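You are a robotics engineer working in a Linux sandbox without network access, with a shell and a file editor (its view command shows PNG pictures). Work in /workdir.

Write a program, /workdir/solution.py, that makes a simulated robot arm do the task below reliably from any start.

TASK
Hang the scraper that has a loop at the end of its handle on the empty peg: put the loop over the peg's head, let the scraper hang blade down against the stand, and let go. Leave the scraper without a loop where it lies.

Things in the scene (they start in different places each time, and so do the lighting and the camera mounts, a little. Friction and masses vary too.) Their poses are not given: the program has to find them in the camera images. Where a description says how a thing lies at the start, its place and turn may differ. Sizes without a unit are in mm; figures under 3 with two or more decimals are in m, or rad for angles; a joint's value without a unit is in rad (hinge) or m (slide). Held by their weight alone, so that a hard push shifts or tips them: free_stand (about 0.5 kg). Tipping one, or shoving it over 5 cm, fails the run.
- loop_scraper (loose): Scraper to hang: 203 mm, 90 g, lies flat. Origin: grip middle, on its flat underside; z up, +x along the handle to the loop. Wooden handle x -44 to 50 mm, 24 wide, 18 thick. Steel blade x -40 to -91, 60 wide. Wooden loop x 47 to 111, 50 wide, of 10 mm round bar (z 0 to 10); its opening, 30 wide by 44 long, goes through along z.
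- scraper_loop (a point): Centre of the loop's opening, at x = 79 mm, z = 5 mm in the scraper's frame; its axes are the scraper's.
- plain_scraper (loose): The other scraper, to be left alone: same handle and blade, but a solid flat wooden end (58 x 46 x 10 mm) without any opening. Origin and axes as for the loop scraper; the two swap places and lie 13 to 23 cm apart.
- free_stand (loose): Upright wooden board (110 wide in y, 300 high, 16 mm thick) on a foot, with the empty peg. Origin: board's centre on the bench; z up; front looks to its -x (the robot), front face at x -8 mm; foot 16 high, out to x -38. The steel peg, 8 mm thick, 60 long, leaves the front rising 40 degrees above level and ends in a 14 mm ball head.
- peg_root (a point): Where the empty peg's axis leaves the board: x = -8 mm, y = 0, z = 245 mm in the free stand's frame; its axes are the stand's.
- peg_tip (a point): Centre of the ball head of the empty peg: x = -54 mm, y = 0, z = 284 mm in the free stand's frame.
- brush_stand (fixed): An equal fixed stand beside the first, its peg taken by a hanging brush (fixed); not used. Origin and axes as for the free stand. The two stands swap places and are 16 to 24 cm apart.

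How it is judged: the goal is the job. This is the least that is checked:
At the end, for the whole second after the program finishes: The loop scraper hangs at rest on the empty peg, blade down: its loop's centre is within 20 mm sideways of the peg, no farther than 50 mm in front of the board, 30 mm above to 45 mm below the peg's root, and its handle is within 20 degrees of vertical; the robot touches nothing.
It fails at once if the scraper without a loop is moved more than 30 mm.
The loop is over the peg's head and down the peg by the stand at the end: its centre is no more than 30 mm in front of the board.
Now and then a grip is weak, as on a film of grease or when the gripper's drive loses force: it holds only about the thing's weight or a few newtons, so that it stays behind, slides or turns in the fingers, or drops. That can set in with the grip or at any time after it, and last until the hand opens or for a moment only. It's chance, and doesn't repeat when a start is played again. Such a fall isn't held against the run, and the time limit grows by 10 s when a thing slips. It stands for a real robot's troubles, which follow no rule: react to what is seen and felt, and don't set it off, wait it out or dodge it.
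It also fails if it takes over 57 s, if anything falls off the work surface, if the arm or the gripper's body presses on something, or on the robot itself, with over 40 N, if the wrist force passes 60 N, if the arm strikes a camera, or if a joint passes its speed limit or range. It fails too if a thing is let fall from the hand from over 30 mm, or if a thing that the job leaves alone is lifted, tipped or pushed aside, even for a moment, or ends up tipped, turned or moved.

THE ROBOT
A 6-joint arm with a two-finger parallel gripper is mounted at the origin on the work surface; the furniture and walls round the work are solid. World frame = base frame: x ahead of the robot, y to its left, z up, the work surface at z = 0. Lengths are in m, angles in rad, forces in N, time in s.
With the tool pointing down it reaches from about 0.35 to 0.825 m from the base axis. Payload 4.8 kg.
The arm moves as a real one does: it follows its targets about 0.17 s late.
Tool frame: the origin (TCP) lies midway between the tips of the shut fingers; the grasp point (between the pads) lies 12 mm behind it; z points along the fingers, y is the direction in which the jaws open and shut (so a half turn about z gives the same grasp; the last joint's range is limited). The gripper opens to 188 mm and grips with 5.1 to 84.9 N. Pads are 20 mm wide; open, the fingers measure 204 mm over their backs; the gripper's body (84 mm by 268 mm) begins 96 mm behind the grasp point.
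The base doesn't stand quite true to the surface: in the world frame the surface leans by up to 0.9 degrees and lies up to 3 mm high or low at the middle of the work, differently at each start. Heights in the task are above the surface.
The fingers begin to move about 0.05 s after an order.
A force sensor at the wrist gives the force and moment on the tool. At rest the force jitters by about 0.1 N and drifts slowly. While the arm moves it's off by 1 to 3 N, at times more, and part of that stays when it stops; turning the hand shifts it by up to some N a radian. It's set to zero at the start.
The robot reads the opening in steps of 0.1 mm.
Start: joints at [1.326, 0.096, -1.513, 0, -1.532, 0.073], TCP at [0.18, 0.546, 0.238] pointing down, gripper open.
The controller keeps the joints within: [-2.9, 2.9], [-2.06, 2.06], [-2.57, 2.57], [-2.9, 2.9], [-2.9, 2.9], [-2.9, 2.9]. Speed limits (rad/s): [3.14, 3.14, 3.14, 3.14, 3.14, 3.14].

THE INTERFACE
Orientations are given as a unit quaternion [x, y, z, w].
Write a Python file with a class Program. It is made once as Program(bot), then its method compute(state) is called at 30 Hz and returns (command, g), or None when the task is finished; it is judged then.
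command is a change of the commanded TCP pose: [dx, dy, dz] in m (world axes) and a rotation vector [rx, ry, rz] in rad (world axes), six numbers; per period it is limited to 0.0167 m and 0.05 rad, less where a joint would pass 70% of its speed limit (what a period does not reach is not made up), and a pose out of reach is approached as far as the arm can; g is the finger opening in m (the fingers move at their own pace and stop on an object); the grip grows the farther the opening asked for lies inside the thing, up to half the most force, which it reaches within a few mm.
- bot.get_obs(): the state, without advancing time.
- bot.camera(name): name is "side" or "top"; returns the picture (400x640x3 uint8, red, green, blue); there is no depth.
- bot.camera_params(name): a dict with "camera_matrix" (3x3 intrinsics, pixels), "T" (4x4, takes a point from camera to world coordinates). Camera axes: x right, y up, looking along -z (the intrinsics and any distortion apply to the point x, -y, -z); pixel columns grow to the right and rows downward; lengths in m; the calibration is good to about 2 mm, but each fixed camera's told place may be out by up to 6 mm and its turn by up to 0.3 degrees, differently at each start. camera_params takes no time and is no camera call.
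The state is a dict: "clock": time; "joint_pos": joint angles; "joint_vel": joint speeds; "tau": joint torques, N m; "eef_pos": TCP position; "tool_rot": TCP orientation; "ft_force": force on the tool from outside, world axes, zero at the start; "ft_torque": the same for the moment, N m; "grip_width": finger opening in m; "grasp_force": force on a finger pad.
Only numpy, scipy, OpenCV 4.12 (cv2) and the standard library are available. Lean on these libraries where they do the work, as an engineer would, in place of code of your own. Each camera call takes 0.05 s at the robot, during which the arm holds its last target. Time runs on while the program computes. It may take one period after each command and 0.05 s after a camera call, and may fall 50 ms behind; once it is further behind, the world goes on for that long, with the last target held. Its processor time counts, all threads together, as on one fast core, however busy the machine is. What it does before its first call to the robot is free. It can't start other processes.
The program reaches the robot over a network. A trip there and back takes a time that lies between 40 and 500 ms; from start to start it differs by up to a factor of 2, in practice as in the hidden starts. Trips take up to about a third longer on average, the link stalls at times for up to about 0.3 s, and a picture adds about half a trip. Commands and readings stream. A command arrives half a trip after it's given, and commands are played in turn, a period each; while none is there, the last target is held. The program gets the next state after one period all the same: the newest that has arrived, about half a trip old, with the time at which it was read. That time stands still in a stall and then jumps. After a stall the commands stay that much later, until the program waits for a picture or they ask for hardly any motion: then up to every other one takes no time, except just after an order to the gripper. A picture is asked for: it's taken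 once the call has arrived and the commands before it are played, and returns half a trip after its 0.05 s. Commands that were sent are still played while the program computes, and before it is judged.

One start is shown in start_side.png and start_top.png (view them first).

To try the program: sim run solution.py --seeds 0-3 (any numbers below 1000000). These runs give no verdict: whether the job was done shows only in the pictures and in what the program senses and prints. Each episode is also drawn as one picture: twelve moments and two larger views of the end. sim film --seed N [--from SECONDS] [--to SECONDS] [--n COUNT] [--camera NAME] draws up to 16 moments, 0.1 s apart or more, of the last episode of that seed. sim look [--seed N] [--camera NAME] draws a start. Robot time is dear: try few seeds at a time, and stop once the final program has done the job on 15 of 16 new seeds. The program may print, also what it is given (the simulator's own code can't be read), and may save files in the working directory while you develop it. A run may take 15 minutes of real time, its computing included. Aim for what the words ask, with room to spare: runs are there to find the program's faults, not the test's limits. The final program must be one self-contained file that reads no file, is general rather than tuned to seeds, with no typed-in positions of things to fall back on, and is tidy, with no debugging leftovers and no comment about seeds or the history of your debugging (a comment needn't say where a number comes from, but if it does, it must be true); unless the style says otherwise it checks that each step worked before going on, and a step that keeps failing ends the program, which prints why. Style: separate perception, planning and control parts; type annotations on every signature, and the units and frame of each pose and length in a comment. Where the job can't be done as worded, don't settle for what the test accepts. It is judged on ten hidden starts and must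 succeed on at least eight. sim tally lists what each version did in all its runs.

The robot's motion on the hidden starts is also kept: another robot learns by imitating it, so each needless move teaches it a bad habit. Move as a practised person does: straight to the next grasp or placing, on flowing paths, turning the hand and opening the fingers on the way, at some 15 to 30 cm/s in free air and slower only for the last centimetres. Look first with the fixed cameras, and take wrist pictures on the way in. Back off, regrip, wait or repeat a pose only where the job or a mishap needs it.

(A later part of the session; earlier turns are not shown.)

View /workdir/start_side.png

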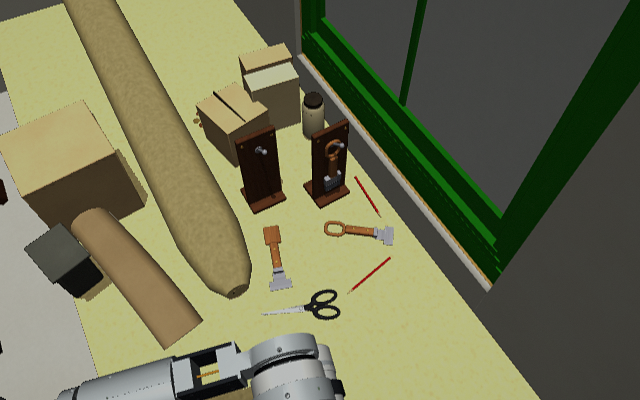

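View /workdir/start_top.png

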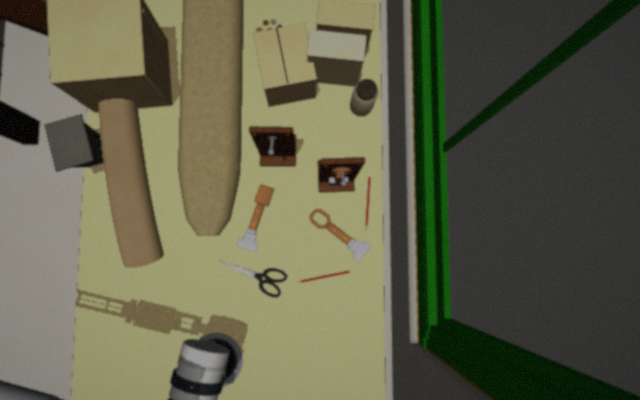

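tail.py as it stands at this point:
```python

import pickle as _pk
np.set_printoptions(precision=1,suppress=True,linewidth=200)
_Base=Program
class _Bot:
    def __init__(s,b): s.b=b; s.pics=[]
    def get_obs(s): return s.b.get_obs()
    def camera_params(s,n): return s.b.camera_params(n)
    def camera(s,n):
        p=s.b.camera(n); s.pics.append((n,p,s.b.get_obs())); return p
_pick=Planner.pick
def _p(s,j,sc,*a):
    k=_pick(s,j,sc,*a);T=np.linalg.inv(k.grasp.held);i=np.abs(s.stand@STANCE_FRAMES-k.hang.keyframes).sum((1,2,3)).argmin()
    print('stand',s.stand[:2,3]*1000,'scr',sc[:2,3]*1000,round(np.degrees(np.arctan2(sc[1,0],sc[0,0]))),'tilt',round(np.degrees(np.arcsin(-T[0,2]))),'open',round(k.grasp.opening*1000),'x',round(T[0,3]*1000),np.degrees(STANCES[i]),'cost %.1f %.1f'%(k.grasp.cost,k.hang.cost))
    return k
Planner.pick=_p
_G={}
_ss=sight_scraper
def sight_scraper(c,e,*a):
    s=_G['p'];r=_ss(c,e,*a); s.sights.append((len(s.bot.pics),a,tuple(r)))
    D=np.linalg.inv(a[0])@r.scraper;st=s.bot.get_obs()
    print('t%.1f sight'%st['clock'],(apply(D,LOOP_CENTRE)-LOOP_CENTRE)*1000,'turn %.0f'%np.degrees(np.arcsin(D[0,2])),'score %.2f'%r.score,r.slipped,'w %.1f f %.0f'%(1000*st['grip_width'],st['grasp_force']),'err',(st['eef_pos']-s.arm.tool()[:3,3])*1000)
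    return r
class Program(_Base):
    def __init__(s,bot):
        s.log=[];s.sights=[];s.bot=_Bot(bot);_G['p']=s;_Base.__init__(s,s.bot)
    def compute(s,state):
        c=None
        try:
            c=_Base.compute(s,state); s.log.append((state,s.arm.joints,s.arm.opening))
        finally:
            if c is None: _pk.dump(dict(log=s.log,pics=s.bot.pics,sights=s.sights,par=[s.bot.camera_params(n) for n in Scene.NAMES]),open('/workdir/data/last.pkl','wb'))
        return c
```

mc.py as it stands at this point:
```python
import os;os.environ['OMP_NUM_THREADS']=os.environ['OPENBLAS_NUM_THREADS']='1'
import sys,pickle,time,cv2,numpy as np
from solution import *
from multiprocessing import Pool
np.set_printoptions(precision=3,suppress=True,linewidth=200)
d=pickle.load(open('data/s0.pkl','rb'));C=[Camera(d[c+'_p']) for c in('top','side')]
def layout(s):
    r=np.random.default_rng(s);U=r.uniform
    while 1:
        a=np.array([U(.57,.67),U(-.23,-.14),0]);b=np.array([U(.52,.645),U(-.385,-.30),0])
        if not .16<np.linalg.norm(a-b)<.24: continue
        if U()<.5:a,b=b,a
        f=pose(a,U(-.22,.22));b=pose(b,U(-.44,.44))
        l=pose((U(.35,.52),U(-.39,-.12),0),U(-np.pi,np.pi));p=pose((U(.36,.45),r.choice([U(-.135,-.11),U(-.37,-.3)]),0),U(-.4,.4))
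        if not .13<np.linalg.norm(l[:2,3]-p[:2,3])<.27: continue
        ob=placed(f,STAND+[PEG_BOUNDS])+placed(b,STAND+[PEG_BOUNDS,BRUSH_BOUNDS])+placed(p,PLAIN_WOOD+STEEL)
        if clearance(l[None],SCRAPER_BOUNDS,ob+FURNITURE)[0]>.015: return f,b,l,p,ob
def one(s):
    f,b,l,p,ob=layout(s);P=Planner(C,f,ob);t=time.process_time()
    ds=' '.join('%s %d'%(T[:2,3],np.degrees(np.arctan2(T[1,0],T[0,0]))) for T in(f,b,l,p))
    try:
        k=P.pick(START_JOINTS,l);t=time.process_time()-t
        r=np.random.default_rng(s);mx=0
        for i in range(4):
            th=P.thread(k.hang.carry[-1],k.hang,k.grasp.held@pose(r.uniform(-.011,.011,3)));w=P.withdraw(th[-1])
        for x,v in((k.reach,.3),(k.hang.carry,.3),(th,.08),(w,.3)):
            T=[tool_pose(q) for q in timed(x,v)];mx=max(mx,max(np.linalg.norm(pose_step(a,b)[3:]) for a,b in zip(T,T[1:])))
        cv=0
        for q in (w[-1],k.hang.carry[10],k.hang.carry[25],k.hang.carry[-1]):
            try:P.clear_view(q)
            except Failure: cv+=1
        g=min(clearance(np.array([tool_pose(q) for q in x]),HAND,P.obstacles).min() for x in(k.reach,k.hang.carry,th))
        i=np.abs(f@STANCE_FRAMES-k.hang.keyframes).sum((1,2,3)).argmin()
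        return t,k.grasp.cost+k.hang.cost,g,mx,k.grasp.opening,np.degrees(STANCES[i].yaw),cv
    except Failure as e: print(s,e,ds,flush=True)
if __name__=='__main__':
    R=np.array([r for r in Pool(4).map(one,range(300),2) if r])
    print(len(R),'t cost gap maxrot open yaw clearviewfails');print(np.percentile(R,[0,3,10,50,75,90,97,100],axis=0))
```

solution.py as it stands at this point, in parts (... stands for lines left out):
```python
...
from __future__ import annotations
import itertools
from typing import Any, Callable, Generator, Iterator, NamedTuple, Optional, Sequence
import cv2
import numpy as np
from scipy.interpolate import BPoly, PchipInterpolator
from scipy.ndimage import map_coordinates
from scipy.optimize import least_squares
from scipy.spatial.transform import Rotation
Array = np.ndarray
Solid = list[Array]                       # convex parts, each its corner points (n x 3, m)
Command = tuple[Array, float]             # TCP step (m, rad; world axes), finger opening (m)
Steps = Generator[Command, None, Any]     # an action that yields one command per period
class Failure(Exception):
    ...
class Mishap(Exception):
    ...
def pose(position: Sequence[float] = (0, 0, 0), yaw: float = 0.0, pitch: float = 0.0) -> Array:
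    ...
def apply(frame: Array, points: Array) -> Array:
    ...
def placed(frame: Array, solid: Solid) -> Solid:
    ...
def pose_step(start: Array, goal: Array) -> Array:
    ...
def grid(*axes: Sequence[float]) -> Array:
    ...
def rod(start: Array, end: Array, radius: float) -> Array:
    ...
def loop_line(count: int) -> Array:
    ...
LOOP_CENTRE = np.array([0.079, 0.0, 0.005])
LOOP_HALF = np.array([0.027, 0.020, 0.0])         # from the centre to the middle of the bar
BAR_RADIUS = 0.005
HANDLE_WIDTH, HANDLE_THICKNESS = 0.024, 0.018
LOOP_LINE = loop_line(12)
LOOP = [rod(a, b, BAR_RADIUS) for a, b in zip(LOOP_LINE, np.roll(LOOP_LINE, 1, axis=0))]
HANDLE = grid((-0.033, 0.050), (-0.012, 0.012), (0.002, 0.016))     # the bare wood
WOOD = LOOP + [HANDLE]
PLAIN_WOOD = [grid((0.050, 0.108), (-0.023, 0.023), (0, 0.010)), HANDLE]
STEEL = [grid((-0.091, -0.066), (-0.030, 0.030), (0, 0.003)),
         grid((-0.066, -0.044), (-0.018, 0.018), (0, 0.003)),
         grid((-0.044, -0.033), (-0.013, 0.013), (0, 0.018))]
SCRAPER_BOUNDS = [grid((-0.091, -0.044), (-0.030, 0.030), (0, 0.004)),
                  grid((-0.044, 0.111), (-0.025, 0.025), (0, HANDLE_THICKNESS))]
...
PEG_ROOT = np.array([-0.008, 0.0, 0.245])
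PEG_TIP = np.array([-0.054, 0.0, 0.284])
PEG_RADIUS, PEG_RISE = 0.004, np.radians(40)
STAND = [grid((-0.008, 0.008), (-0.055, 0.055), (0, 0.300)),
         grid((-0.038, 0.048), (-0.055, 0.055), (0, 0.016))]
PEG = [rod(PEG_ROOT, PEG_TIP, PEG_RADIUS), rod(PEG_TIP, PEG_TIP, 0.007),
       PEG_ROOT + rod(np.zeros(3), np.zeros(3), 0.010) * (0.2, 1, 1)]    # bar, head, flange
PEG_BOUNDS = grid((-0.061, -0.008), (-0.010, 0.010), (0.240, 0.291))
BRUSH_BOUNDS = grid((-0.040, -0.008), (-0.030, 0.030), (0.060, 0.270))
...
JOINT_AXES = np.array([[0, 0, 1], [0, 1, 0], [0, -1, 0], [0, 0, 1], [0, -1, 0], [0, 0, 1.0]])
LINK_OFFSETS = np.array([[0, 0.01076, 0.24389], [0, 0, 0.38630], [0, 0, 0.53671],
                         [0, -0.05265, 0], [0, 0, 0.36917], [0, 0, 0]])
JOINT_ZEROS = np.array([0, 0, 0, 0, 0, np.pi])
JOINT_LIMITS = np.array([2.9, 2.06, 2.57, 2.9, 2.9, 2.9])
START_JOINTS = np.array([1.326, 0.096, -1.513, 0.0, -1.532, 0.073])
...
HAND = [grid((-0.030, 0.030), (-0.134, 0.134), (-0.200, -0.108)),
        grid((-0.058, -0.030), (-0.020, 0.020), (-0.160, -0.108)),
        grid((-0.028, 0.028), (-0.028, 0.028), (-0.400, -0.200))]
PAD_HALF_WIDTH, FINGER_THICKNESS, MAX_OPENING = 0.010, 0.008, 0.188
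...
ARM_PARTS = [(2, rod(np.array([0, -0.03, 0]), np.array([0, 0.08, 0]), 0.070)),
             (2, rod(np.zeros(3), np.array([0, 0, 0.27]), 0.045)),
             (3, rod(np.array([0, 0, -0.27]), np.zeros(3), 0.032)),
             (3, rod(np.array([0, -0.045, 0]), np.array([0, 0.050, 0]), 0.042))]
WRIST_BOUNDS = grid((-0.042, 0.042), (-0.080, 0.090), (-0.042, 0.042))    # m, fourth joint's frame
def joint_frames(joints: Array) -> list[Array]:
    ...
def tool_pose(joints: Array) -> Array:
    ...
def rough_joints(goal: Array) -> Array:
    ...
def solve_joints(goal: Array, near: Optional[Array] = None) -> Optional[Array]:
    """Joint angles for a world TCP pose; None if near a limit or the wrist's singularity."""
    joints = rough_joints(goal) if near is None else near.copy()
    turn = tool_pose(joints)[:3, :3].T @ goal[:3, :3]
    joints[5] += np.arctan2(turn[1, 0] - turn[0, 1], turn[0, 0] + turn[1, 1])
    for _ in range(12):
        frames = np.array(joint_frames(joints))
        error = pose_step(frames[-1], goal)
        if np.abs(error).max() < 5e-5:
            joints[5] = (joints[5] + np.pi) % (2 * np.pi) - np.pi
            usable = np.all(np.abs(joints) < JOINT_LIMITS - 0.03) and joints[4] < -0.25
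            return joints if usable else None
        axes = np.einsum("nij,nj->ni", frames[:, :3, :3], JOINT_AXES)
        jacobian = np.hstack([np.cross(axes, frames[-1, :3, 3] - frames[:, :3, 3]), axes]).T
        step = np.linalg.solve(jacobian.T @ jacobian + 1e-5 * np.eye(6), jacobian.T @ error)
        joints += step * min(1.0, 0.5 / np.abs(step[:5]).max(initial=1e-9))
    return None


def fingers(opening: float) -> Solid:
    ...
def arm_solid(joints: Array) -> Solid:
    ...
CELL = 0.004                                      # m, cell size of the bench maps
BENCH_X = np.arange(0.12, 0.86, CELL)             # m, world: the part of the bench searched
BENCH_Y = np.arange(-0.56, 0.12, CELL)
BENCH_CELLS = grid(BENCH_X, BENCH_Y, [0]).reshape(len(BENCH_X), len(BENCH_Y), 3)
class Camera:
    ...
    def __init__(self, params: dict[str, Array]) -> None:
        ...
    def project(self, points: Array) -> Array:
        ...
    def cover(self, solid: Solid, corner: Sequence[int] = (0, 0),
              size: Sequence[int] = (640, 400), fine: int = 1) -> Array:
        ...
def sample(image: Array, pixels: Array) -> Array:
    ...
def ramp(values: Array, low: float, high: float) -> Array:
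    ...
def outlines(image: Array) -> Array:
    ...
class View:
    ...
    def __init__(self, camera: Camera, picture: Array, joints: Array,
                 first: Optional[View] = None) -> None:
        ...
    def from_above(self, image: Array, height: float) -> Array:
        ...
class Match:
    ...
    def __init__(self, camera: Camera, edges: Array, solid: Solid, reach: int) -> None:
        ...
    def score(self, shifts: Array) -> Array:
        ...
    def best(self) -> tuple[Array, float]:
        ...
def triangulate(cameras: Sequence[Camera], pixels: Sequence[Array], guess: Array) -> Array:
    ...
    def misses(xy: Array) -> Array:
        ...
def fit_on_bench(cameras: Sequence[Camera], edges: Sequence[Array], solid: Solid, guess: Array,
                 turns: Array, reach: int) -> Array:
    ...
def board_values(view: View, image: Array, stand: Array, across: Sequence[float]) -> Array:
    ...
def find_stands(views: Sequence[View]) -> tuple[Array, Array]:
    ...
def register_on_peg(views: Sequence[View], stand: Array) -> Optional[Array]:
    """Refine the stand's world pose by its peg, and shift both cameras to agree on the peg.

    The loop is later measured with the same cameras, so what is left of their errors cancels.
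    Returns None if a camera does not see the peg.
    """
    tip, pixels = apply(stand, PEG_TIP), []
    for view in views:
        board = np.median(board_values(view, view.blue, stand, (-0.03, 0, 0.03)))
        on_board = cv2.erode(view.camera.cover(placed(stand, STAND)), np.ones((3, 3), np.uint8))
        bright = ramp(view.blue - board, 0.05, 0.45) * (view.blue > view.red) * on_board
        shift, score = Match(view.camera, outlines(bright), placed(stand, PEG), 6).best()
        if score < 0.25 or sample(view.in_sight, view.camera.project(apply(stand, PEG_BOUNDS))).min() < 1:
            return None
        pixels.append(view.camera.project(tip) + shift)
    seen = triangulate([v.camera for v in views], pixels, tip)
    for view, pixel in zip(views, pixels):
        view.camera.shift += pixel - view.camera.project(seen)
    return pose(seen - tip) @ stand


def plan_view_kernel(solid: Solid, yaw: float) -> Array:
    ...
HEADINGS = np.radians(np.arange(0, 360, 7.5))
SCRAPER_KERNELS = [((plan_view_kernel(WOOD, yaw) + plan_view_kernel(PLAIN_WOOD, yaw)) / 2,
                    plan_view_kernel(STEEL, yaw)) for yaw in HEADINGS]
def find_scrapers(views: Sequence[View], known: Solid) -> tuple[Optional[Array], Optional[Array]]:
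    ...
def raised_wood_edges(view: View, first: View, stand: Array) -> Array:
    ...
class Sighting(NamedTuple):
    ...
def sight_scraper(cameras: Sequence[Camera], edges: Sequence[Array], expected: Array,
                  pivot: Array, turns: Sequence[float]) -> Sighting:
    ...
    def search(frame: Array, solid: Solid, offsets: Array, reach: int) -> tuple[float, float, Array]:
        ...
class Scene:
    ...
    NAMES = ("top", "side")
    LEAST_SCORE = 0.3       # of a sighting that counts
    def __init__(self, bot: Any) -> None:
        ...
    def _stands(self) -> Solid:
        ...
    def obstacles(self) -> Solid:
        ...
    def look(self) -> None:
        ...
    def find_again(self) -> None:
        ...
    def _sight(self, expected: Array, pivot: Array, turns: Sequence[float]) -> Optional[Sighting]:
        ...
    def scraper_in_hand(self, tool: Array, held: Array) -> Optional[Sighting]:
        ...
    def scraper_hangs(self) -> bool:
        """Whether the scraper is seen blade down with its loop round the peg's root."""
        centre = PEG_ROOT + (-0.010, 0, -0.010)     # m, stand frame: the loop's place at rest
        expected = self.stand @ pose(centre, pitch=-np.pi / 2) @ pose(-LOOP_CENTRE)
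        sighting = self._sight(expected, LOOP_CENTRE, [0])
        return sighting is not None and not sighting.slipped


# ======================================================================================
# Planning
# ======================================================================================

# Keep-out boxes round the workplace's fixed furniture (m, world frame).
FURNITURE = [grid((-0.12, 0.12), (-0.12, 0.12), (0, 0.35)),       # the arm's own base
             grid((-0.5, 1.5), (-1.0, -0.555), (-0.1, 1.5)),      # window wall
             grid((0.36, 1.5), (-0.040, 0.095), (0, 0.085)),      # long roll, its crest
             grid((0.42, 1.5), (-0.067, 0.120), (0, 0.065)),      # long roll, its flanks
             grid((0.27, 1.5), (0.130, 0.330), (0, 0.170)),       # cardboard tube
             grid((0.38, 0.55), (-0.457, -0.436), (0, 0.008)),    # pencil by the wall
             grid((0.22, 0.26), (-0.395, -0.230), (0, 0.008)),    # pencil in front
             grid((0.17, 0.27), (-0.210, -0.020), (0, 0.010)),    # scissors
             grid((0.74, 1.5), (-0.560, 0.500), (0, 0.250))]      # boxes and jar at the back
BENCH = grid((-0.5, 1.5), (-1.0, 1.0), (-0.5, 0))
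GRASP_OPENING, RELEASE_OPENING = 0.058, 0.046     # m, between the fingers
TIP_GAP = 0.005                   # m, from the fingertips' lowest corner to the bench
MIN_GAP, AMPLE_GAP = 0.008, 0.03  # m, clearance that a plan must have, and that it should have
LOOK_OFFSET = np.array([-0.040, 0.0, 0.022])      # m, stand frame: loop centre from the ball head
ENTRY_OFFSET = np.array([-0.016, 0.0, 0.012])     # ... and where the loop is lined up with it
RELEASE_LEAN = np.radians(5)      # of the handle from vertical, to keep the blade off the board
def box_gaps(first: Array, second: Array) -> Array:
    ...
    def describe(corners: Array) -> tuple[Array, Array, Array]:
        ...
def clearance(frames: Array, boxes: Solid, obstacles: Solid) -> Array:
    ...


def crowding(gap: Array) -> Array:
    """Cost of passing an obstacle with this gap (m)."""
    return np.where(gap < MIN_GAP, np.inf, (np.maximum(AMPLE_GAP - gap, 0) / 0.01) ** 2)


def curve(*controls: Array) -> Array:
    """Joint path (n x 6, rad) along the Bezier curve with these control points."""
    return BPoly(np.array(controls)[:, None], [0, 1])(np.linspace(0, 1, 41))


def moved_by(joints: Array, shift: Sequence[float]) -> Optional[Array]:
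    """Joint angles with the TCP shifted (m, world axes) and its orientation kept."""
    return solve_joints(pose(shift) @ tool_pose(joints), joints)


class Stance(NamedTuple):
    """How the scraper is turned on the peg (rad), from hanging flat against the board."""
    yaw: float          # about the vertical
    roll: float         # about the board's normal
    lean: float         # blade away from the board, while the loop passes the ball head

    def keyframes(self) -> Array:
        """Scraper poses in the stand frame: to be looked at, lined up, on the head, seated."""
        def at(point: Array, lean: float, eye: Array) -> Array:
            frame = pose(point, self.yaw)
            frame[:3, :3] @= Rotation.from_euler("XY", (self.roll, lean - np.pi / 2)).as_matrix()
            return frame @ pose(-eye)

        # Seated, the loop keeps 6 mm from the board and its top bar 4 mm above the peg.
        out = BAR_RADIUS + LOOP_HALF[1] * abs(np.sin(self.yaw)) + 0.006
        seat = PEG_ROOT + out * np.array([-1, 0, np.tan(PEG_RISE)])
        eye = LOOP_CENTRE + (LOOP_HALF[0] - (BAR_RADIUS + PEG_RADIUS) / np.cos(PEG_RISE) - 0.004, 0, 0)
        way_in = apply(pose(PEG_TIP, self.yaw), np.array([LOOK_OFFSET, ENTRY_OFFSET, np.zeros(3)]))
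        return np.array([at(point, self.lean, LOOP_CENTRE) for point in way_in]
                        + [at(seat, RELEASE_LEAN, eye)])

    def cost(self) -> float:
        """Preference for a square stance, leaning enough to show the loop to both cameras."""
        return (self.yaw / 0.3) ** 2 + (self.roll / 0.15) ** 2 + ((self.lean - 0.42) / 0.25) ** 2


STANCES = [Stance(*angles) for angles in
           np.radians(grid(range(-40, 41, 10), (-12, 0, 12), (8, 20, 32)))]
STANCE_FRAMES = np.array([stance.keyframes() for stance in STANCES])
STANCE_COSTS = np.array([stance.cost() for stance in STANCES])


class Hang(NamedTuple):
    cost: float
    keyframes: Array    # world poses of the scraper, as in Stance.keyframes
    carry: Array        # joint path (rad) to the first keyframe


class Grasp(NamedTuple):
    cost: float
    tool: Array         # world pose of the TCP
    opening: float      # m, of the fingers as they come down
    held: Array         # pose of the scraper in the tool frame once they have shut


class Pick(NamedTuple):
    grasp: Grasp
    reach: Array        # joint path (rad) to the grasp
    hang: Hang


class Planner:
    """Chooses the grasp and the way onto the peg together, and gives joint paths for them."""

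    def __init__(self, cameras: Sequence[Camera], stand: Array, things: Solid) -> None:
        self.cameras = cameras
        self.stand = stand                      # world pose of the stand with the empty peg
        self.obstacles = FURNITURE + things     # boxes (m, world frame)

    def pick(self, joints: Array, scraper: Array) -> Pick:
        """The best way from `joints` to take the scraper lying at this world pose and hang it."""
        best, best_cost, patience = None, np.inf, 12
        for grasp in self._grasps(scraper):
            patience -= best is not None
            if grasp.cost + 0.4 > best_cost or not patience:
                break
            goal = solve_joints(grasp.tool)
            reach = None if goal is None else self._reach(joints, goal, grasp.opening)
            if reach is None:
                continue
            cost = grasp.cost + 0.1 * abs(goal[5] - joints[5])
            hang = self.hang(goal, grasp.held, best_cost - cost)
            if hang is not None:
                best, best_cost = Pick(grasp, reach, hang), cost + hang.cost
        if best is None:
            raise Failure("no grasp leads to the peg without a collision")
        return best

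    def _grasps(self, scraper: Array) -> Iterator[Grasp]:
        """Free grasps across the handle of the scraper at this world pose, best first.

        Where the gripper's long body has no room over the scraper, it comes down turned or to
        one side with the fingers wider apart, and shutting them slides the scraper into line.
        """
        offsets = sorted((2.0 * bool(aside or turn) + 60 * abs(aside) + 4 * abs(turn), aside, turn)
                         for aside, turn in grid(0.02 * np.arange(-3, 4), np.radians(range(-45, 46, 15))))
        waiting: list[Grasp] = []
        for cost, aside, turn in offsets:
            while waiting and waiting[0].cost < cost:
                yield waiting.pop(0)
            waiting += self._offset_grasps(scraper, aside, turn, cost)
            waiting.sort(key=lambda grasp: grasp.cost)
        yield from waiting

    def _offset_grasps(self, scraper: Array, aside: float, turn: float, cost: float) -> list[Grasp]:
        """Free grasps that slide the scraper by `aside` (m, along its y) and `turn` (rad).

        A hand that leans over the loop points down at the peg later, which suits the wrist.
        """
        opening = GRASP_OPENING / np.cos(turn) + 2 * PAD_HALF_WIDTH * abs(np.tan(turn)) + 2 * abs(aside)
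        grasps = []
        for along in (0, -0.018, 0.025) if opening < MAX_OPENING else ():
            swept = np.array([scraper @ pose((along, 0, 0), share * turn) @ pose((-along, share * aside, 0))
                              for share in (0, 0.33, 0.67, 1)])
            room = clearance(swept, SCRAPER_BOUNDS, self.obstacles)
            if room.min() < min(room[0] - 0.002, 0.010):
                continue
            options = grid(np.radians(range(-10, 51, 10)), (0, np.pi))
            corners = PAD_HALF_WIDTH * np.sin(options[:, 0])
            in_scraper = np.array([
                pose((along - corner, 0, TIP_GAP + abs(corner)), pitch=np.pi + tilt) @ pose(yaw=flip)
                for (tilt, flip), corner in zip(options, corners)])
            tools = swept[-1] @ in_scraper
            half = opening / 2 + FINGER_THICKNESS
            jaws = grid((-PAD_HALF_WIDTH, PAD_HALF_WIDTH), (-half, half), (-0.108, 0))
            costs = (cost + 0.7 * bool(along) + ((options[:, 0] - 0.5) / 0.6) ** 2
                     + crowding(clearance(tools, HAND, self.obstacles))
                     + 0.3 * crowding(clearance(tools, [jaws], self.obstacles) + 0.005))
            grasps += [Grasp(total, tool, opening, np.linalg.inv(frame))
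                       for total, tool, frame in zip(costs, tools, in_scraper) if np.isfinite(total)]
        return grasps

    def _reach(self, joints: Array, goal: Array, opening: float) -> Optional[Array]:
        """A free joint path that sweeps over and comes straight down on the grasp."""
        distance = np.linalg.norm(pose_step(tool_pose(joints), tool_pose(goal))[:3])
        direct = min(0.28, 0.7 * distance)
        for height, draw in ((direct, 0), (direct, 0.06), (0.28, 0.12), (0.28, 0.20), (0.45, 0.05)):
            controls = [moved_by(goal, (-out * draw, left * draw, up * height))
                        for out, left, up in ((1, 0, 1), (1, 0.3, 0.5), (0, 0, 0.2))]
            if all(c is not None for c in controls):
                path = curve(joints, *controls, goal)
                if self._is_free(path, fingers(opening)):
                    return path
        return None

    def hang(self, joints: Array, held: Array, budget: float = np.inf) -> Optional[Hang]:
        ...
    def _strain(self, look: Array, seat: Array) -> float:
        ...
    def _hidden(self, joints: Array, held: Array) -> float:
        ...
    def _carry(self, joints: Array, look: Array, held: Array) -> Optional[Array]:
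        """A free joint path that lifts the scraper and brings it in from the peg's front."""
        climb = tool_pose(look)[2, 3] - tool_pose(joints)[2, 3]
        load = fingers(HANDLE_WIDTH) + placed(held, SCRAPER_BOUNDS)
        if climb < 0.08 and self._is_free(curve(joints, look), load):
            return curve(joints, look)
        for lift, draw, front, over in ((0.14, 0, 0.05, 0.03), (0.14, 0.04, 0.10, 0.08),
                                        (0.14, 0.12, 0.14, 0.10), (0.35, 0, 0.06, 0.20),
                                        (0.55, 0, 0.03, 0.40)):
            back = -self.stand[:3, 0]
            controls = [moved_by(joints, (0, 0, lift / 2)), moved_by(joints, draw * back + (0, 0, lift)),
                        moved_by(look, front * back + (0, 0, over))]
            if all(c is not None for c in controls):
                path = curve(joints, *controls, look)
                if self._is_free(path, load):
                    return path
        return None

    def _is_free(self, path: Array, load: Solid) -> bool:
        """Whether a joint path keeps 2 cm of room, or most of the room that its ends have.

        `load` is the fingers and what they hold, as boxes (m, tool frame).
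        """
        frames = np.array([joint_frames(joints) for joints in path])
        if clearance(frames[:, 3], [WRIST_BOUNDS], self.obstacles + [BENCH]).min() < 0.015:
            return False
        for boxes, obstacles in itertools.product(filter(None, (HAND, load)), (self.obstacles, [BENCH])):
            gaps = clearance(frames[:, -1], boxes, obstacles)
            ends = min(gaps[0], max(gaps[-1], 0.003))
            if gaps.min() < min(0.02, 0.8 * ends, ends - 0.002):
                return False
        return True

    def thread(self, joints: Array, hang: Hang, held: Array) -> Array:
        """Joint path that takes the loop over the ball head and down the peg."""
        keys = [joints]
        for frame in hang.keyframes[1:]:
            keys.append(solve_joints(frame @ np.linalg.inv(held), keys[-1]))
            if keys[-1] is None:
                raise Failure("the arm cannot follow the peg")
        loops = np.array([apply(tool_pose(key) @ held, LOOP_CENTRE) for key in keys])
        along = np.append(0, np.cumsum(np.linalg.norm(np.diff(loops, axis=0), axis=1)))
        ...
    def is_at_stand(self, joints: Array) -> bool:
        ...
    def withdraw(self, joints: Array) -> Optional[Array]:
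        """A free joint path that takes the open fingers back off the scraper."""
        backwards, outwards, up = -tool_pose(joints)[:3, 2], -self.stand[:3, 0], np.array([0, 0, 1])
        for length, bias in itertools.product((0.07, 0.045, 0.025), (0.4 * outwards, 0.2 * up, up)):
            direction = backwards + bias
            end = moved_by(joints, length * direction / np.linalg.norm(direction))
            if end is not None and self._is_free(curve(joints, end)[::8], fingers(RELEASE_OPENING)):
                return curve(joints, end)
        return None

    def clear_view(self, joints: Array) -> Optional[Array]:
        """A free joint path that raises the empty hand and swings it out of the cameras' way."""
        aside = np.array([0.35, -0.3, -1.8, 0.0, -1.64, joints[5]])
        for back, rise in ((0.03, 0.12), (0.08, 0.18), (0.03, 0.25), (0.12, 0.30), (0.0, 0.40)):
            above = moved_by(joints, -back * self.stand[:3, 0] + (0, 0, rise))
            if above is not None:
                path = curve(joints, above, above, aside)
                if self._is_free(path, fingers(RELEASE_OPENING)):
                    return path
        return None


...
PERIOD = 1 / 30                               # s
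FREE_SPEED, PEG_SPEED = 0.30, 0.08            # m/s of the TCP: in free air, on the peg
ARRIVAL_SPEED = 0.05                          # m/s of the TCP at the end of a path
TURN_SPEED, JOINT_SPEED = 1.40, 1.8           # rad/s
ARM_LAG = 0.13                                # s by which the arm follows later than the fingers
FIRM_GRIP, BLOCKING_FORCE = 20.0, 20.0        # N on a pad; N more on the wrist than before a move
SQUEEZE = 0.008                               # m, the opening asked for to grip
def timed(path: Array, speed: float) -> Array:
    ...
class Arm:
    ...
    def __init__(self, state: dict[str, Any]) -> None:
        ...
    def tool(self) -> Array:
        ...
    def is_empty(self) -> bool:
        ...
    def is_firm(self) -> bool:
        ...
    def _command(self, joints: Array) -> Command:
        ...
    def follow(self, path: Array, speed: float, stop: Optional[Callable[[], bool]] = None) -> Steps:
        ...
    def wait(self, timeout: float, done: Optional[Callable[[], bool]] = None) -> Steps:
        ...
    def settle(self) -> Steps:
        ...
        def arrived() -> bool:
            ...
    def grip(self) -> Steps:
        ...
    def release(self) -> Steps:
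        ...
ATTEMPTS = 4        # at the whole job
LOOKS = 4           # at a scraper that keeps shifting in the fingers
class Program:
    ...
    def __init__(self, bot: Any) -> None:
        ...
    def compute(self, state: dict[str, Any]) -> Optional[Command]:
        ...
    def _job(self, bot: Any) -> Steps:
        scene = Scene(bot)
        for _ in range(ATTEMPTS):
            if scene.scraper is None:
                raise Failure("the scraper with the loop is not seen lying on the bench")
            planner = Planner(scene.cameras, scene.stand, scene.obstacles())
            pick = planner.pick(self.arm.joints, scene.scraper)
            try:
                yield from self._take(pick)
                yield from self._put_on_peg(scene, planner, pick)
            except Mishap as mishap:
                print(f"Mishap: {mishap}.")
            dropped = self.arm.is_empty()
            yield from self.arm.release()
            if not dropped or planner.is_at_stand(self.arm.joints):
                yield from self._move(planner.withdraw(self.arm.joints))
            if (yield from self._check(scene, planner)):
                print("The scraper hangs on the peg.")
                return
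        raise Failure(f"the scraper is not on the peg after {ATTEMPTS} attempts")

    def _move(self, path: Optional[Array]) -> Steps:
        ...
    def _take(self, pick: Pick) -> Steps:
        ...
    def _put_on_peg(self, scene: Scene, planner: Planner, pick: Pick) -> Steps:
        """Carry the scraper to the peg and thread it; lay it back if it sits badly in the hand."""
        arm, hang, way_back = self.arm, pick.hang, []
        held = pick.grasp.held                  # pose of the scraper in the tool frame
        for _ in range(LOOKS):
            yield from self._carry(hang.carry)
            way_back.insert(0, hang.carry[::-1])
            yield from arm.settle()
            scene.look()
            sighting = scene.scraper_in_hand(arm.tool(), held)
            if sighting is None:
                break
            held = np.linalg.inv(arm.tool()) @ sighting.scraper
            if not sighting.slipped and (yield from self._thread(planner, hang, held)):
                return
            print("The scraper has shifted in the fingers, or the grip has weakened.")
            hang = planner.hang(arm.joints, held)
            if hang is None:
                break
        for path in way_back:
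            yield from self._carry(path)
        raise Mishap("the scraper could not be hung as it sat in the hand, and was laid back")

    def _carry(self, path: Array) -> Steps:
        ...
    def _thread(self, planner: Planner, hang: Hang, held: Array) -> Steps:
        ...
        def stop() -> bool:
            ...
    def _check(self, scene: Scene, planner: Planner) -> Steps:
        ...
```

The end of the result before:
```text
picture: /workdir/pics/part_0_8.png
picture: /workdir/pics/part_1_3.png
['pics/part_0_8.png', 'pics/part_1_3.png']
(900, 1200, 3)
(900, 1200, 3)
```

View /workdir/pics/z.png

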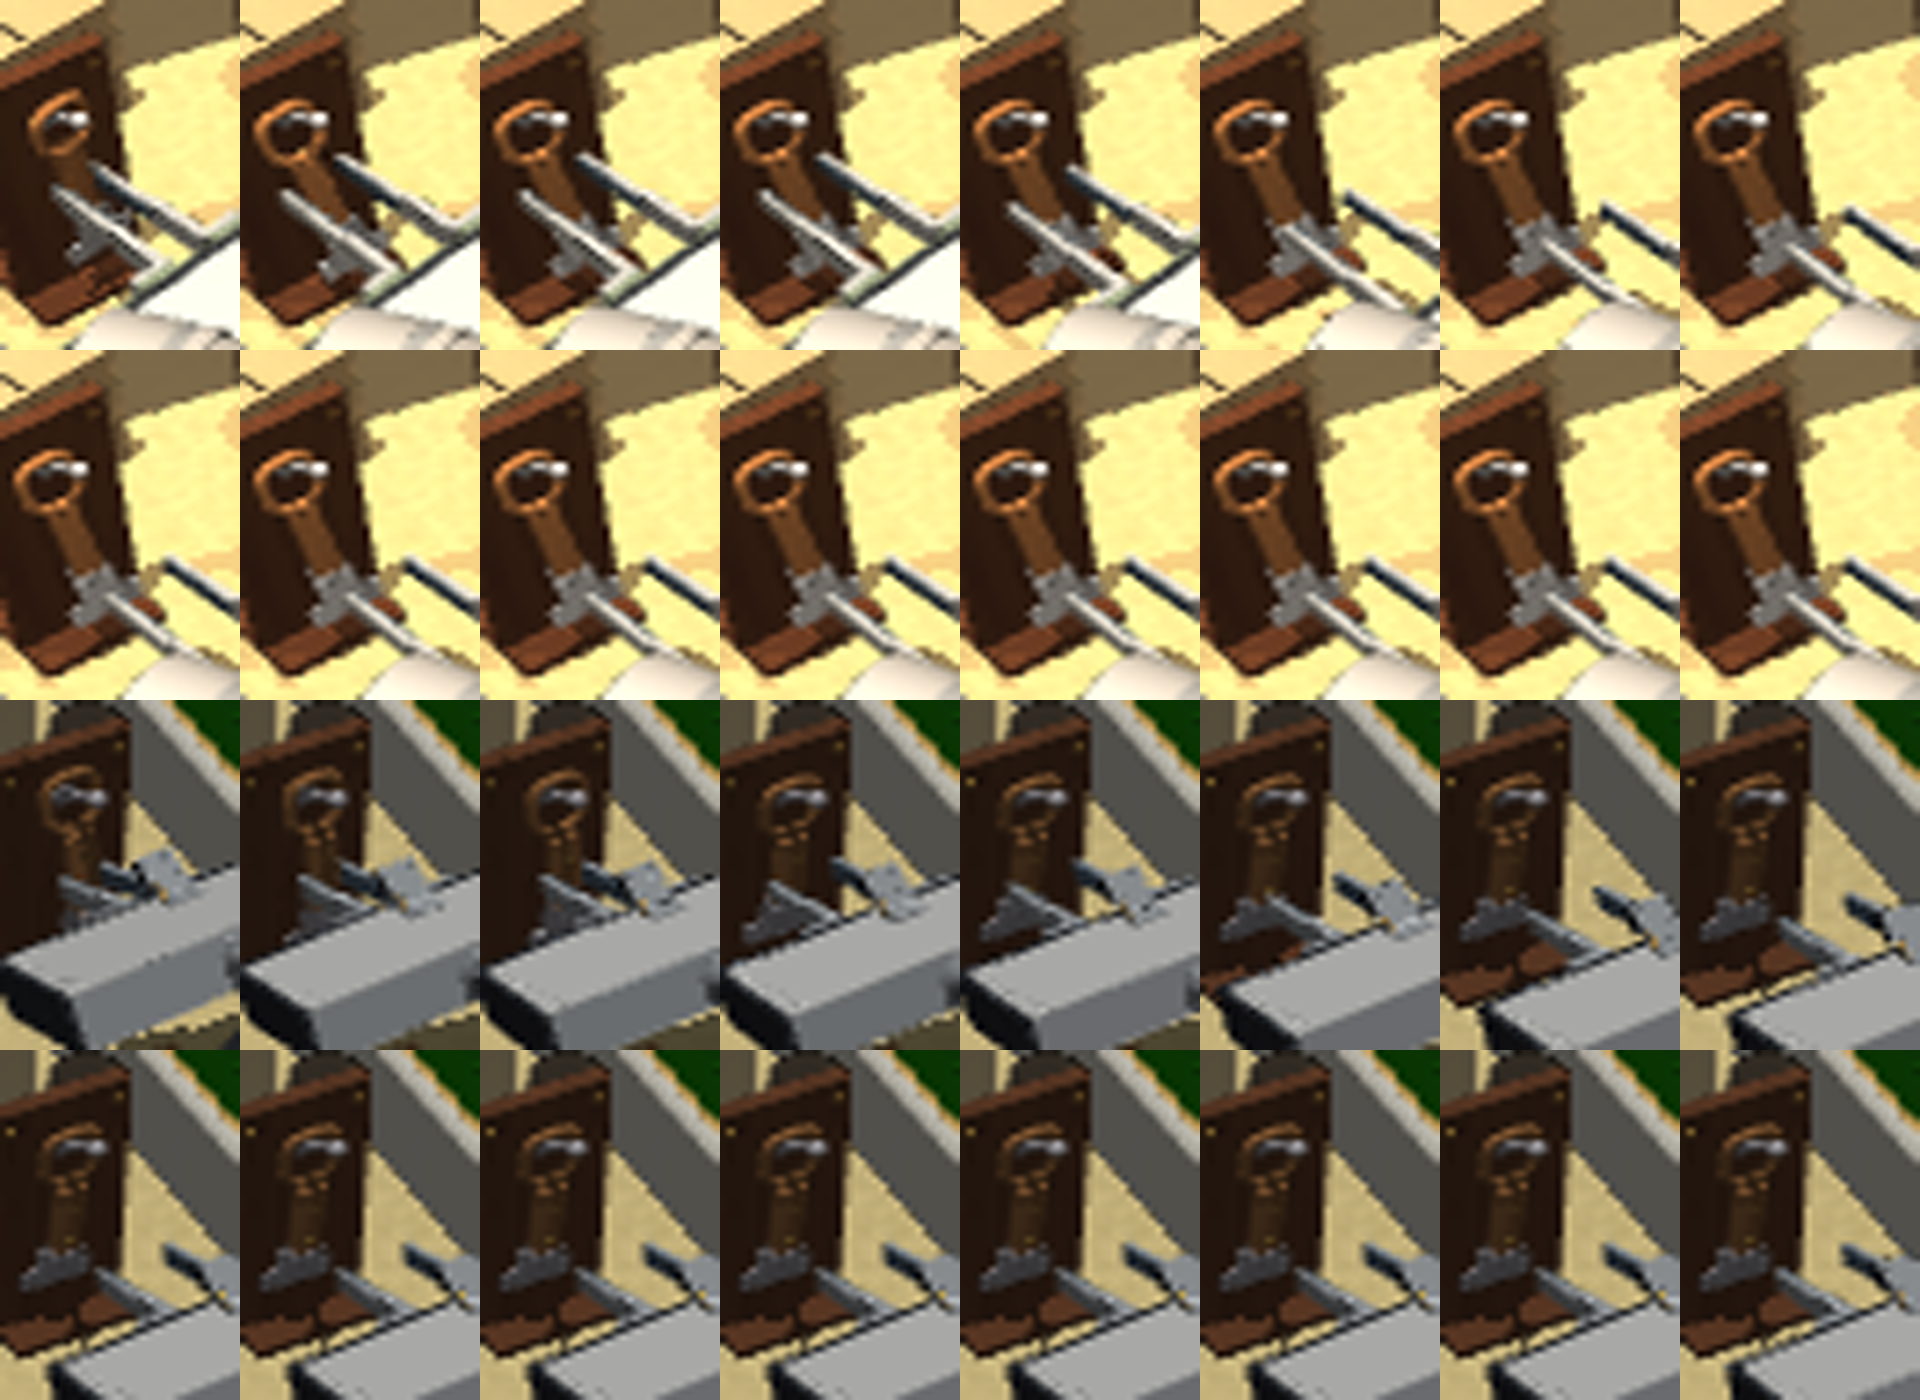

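```bash
cd /workdir; cat > ed7.py <<'E'
exec(open('edh.py').read())
rep('''    hang: Hang


class Planner''','''    carry: Array        # joint path (rad) from the grasp, with the scraper
    hang: Optional[Hang]    # None if the scraper is only taken to a better place on the bench


class Planner''')
rep('''scraper: Array) -> Pick:''','''scraper: Array) -> Optional[Pick]:''')
rep("for grasp in self._grasps(scraper):","for grasp in self._grasps(scraper, range(-10, 51, 10)):")
between("                best, best_cost = Pick(","        Where the gripper's long body",'''                best, best_cost = Pick(grasp, reach, hang.carry, hang), cost + hang.cost
        return best

    def relocation(self, joints: Array, scraper: Array) -> Optional[Pick]:
        """A way to take a cornered scraper (world pose) to open bench in front of the stand."""
        spots = np.array([self.stand @ pose((x, y, 0.002), yaw) for x, y, yaw in grid(
            (-0.24, -0.20), np.linspace(-0.15, 0.15, 7), np.radians((-30, 0, 30, 150, 180, 210)))])
        spots = sorted(spots[clearance(spots, SCRAPER_BOUNDS, self.obstacles) > 0.025],
                       key=lambda spot: np.linalg.norm(pose_step(scraper, spot) * (1, 1, 0, 0, 0, 0.1)))
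        for grasp in itertools.islice(self._grasps(scraper, range(-50, 51, 10)), 60):
            goal = solve_joints(grasp.tool)
            reach = None if goal is None else self._reach(joints, goal, grasp.opening)
            if reach is None:
                continue
            for spot in spots[:8]:
                carry = self._hop(goal, spot @ np.linalg.inv(grasp.held), grasp.held)
                if carry is not None:
                    return Pick(grasp, reach, carry, None)
        return None

    def _hop(self, joints: Array, tool: Array, held: Array) -> Optional[Array]:
        """A free joint path that lifts the scraper and sets it down with the TCP at `tool`."""
        end = solve_joints(tool)
        if end is None or clearance(tool[None], HAND, self.obstacles)[0] < 0.02:
            return None
        for height in (0.06, 0.12):
            path = curve(joints, moved_by(joints, (0, 0, height)), moved_by(end, (0, 0, height)), end)
            if self._is_free(path, fingers(HANDLE_WIDTH) + placed(held, SCRAPER_BOUNDS)):
                return path
        return None

    def _grasps(self, scraper: Array, tilts: Sequence[int]) -> Iterator[Grasp]:
        """Free grasps across the handle of the scraper at this world pose, best first.

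        The hand leans towards the loop by one of `tilts` (degrees).
''')
rep("self._offset_grasps(scraper, aside, turn, cost)","self._offset_grasps(scraper, tilts, aside, turn, cost)")
rep("scraper: Array, aside: float, turn: float, cost: float) -> list[Grasp]:","scraper: Array, tilts: Sequence[int], aside: float, turn: float,\n                       cost: float) -> list[Grasp]:")
rep("grid(np.radians(range(-10, 51, 10)), (0, np.pi))","grid(np.radians(tilts), (0, np.pi))")
rep('''def curve(*controls: Array) -> Array:
    """Joint path (n x 6, rad) along the Bezier curve with these control points."""
''','''def curve(*controls: Optional[Array]) -> Optional[Array]:
    """Joint path (n x 6, rad) along a Bezier curve; None if a control point is missing."""
    if any(control is None for control in controls):
        return None
''')
rep('''            if all(c is not None for c in controls):
                path = curve(joints, *controls, goal)
                if self._is_free(path, fingers(opening)):
                    return path
''','''            path = curve(joints, *controls, goal)
            if self._is_free(path, fingers(opening)):
                return path
''')
rep('''            if all(c is not None for c in controls):
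                path = curve(joints, *controls, look)
                if self._is_free(path, load):
                    return path
''','''            path = curve(joints, *controls, look)
            if self._is_free(path, load):
                return path
''')
rep('''            if above is not None:
                path = curve(joints, above, above, aside)
                if self._is_free(path, fingers(RELEASE_OPENING)):
                    return path
''','''            path = curve(joints, above, above, aside)
            if self._is_free(path, fingers(RELEASE_OPENING)):
                return path
''')
between("            end = moved_by(joints, length","        return None",'''            path = curve(joints, moved_by(joints, length * direction / np.linalg.norm(direction)))
            if self._is_free(path, fingers(RELEASE_OPENING)):
                return path
''')
rep("def _is_free(self, path: Array,","def _is_free(self, path: Optional[Array],")
rep('''        frames = np.array([joint_frames(joints) for joints in path])
''','''        if path is None:
            return False
        frames = np.array([joint_frames(joints) for joints in path])
''')
rep('''            pick = planner.pick(self.arm.joints, scene.scraper)
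            try:
                yield from self._take(pick)
                yield from self._put_on_peg(scene, planner, pick)
''','''            pick = (planner.pick(self.arm.joints, scene.scraper)
                    or planner.relocation(self.arm.joints, scene.scraper))
            if pick is None:
                raise Failure("the scraper cannot be grasped without a collision")
            try:
                yield from self._take(pick)
                if pick.hang is None:
                    yield from self._carry(pick.carry)
                else:
                    yield from self._put_on_peg(scene, planner, pick)
''')
rep('''            if sighting is None:
                break
''','''            if sighting is None:
                if (yield from arm.wait(0.3, arm.is_empty)):
                    raise Mishap("the scraper slipped out of the fingers")
                break
''')
rep('''                print("The scraper hangs on the peg.")
''','''                yield from self._let_come_to_rest(scene)
                print("The scraper hangs on the peg.")
''')
s+='''
    def _let_come_to_rest(self, scene: Scene) -> Steps:
        """Watch the hanging scraper until it no longer swings."""
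        for _ in range(25):
            if scene.scraper_is_still():
                return
            yield from self.arm.wait(0.1)
        raise Failure("the scraper is on the peg but keeps swinging")
'''
rep('''        return sighting is not None and not sighting.slipped
''','''        return sighting is not None and not sighting.slipped

    def scraper_is_still(self) -> bool:
        """Look again; return whether nothing has moved in front of the stand."""
        before = self.views[-1]
        self.look()
        region = before.camera.cover(placed(self.stand, STAND)) * before.in_sight
        return np.sum(region * (np.abs(self.views[-1].red - before.red) > 0.07)) < 12
''')
open('solution.py','w').write(s)
t=open('tail.py').read()
t=t.replace("k=_pick(s,j,sc,*a);T=","k=_pick(s,j,sc,*a)\n    if k is None: print('no direct pick',sc[:2,3]*1000);return k\n    T=");open('tail.py','w').write(t)
t=open('mc.py').read()
t=t.replace("        r=np.random.default_rng(s);mx=0","        if k is None:\n            k=P.relocation(START_JOINTS,l);raise Failure('reloc %s'%(k and P.pick(START_JOINTS,tool_pose(k.carry[-1])@k.grasp.held) is not None))\n        r=np.random.default_rng(s);mx=0");open('mc.py','w').write(t)
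E
python3 ed7.py; python3 mc.py
cat > mc2.py <<'E'
from mc import *
def two(s):
    f,b,_,p,ob=layout(s);r=np.random.default_rng(s+999);U=r.uniform
    while 1:
        l=f@pose((U(-.16,-.05),U(-.09,.09),0),U(-2,2))
        if clearance((pose((0,0,.018))@l)[None],SCRAPER_BOUNDS,ob+FURNITURE)[0]>0:break
    P=Planner(C,f,ob);t=time.process_time();q=np.array([.35,-.3,-1.8,0,-1.64,0])
    k=P.pick(q,l) or P.relocation(q,l)
    return (0 if k is None else 1 if k.hang is None else 2),time.process_time()-t,(k is None and len(list(P._grasps(l,range(-50,51,10)))))
if __name__=='__main__':
    R=np.array(Pool(4).map(two,range(120)));print(np.bincount(R[:,0].astype(int)),np.percentile(R[:,1],[50,90,100]),R[R[:,0]==0,2])
E
python3 mc2.py
```

```text
98 reloc True [ 0.628 -0.189] 0 [ 0.527 -0.373] -24 [ 0.517 -0.183] -64 [ 0.361 -0.325] -5
172 reloc None [ 0.589 -0.148] -3 [ 0.542 -0.368] 19 [ 0.505 -0.232] -19 [ 0.391 -0.303] -11
298 t cost gap maxrot open yaw clearviewfails
[[  0.023   0.094  -0.009   0.039   0.058 -40.      0.   ]
 [  0.034   0.429   0.01    0.046   0.058 -30.      0.   ]
 [  0.054   0.625   0.016   0.046   0.058 -10.      0.   ]
 [  0.213   1.637   0.024   0.047   0.058   0.      0.   ]
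 [  0.364   3.783   0.029   0.047   0.058  10.      0.   ]
 [  0.569   6.723   0.03    0.048   0.079  10.      0.   ]
 [  1.114  10.389   0.031   0.048   0.138  20.      0.   ]
 [  6.133  16.98    0.034   0.049   0.185  30.      0.   ]]
[34  5 81] [0.272 1.517 8.356] [82.  0.  0. 12. 12.  2.  0.  0.  0.  0.  8. 11.  0.  0. 25. 11. 61.  6. 12.  0.  0.  0.  0.  0.  0.  0. 42.  0.  0.  0.  2.  0.  0.  0.]
```

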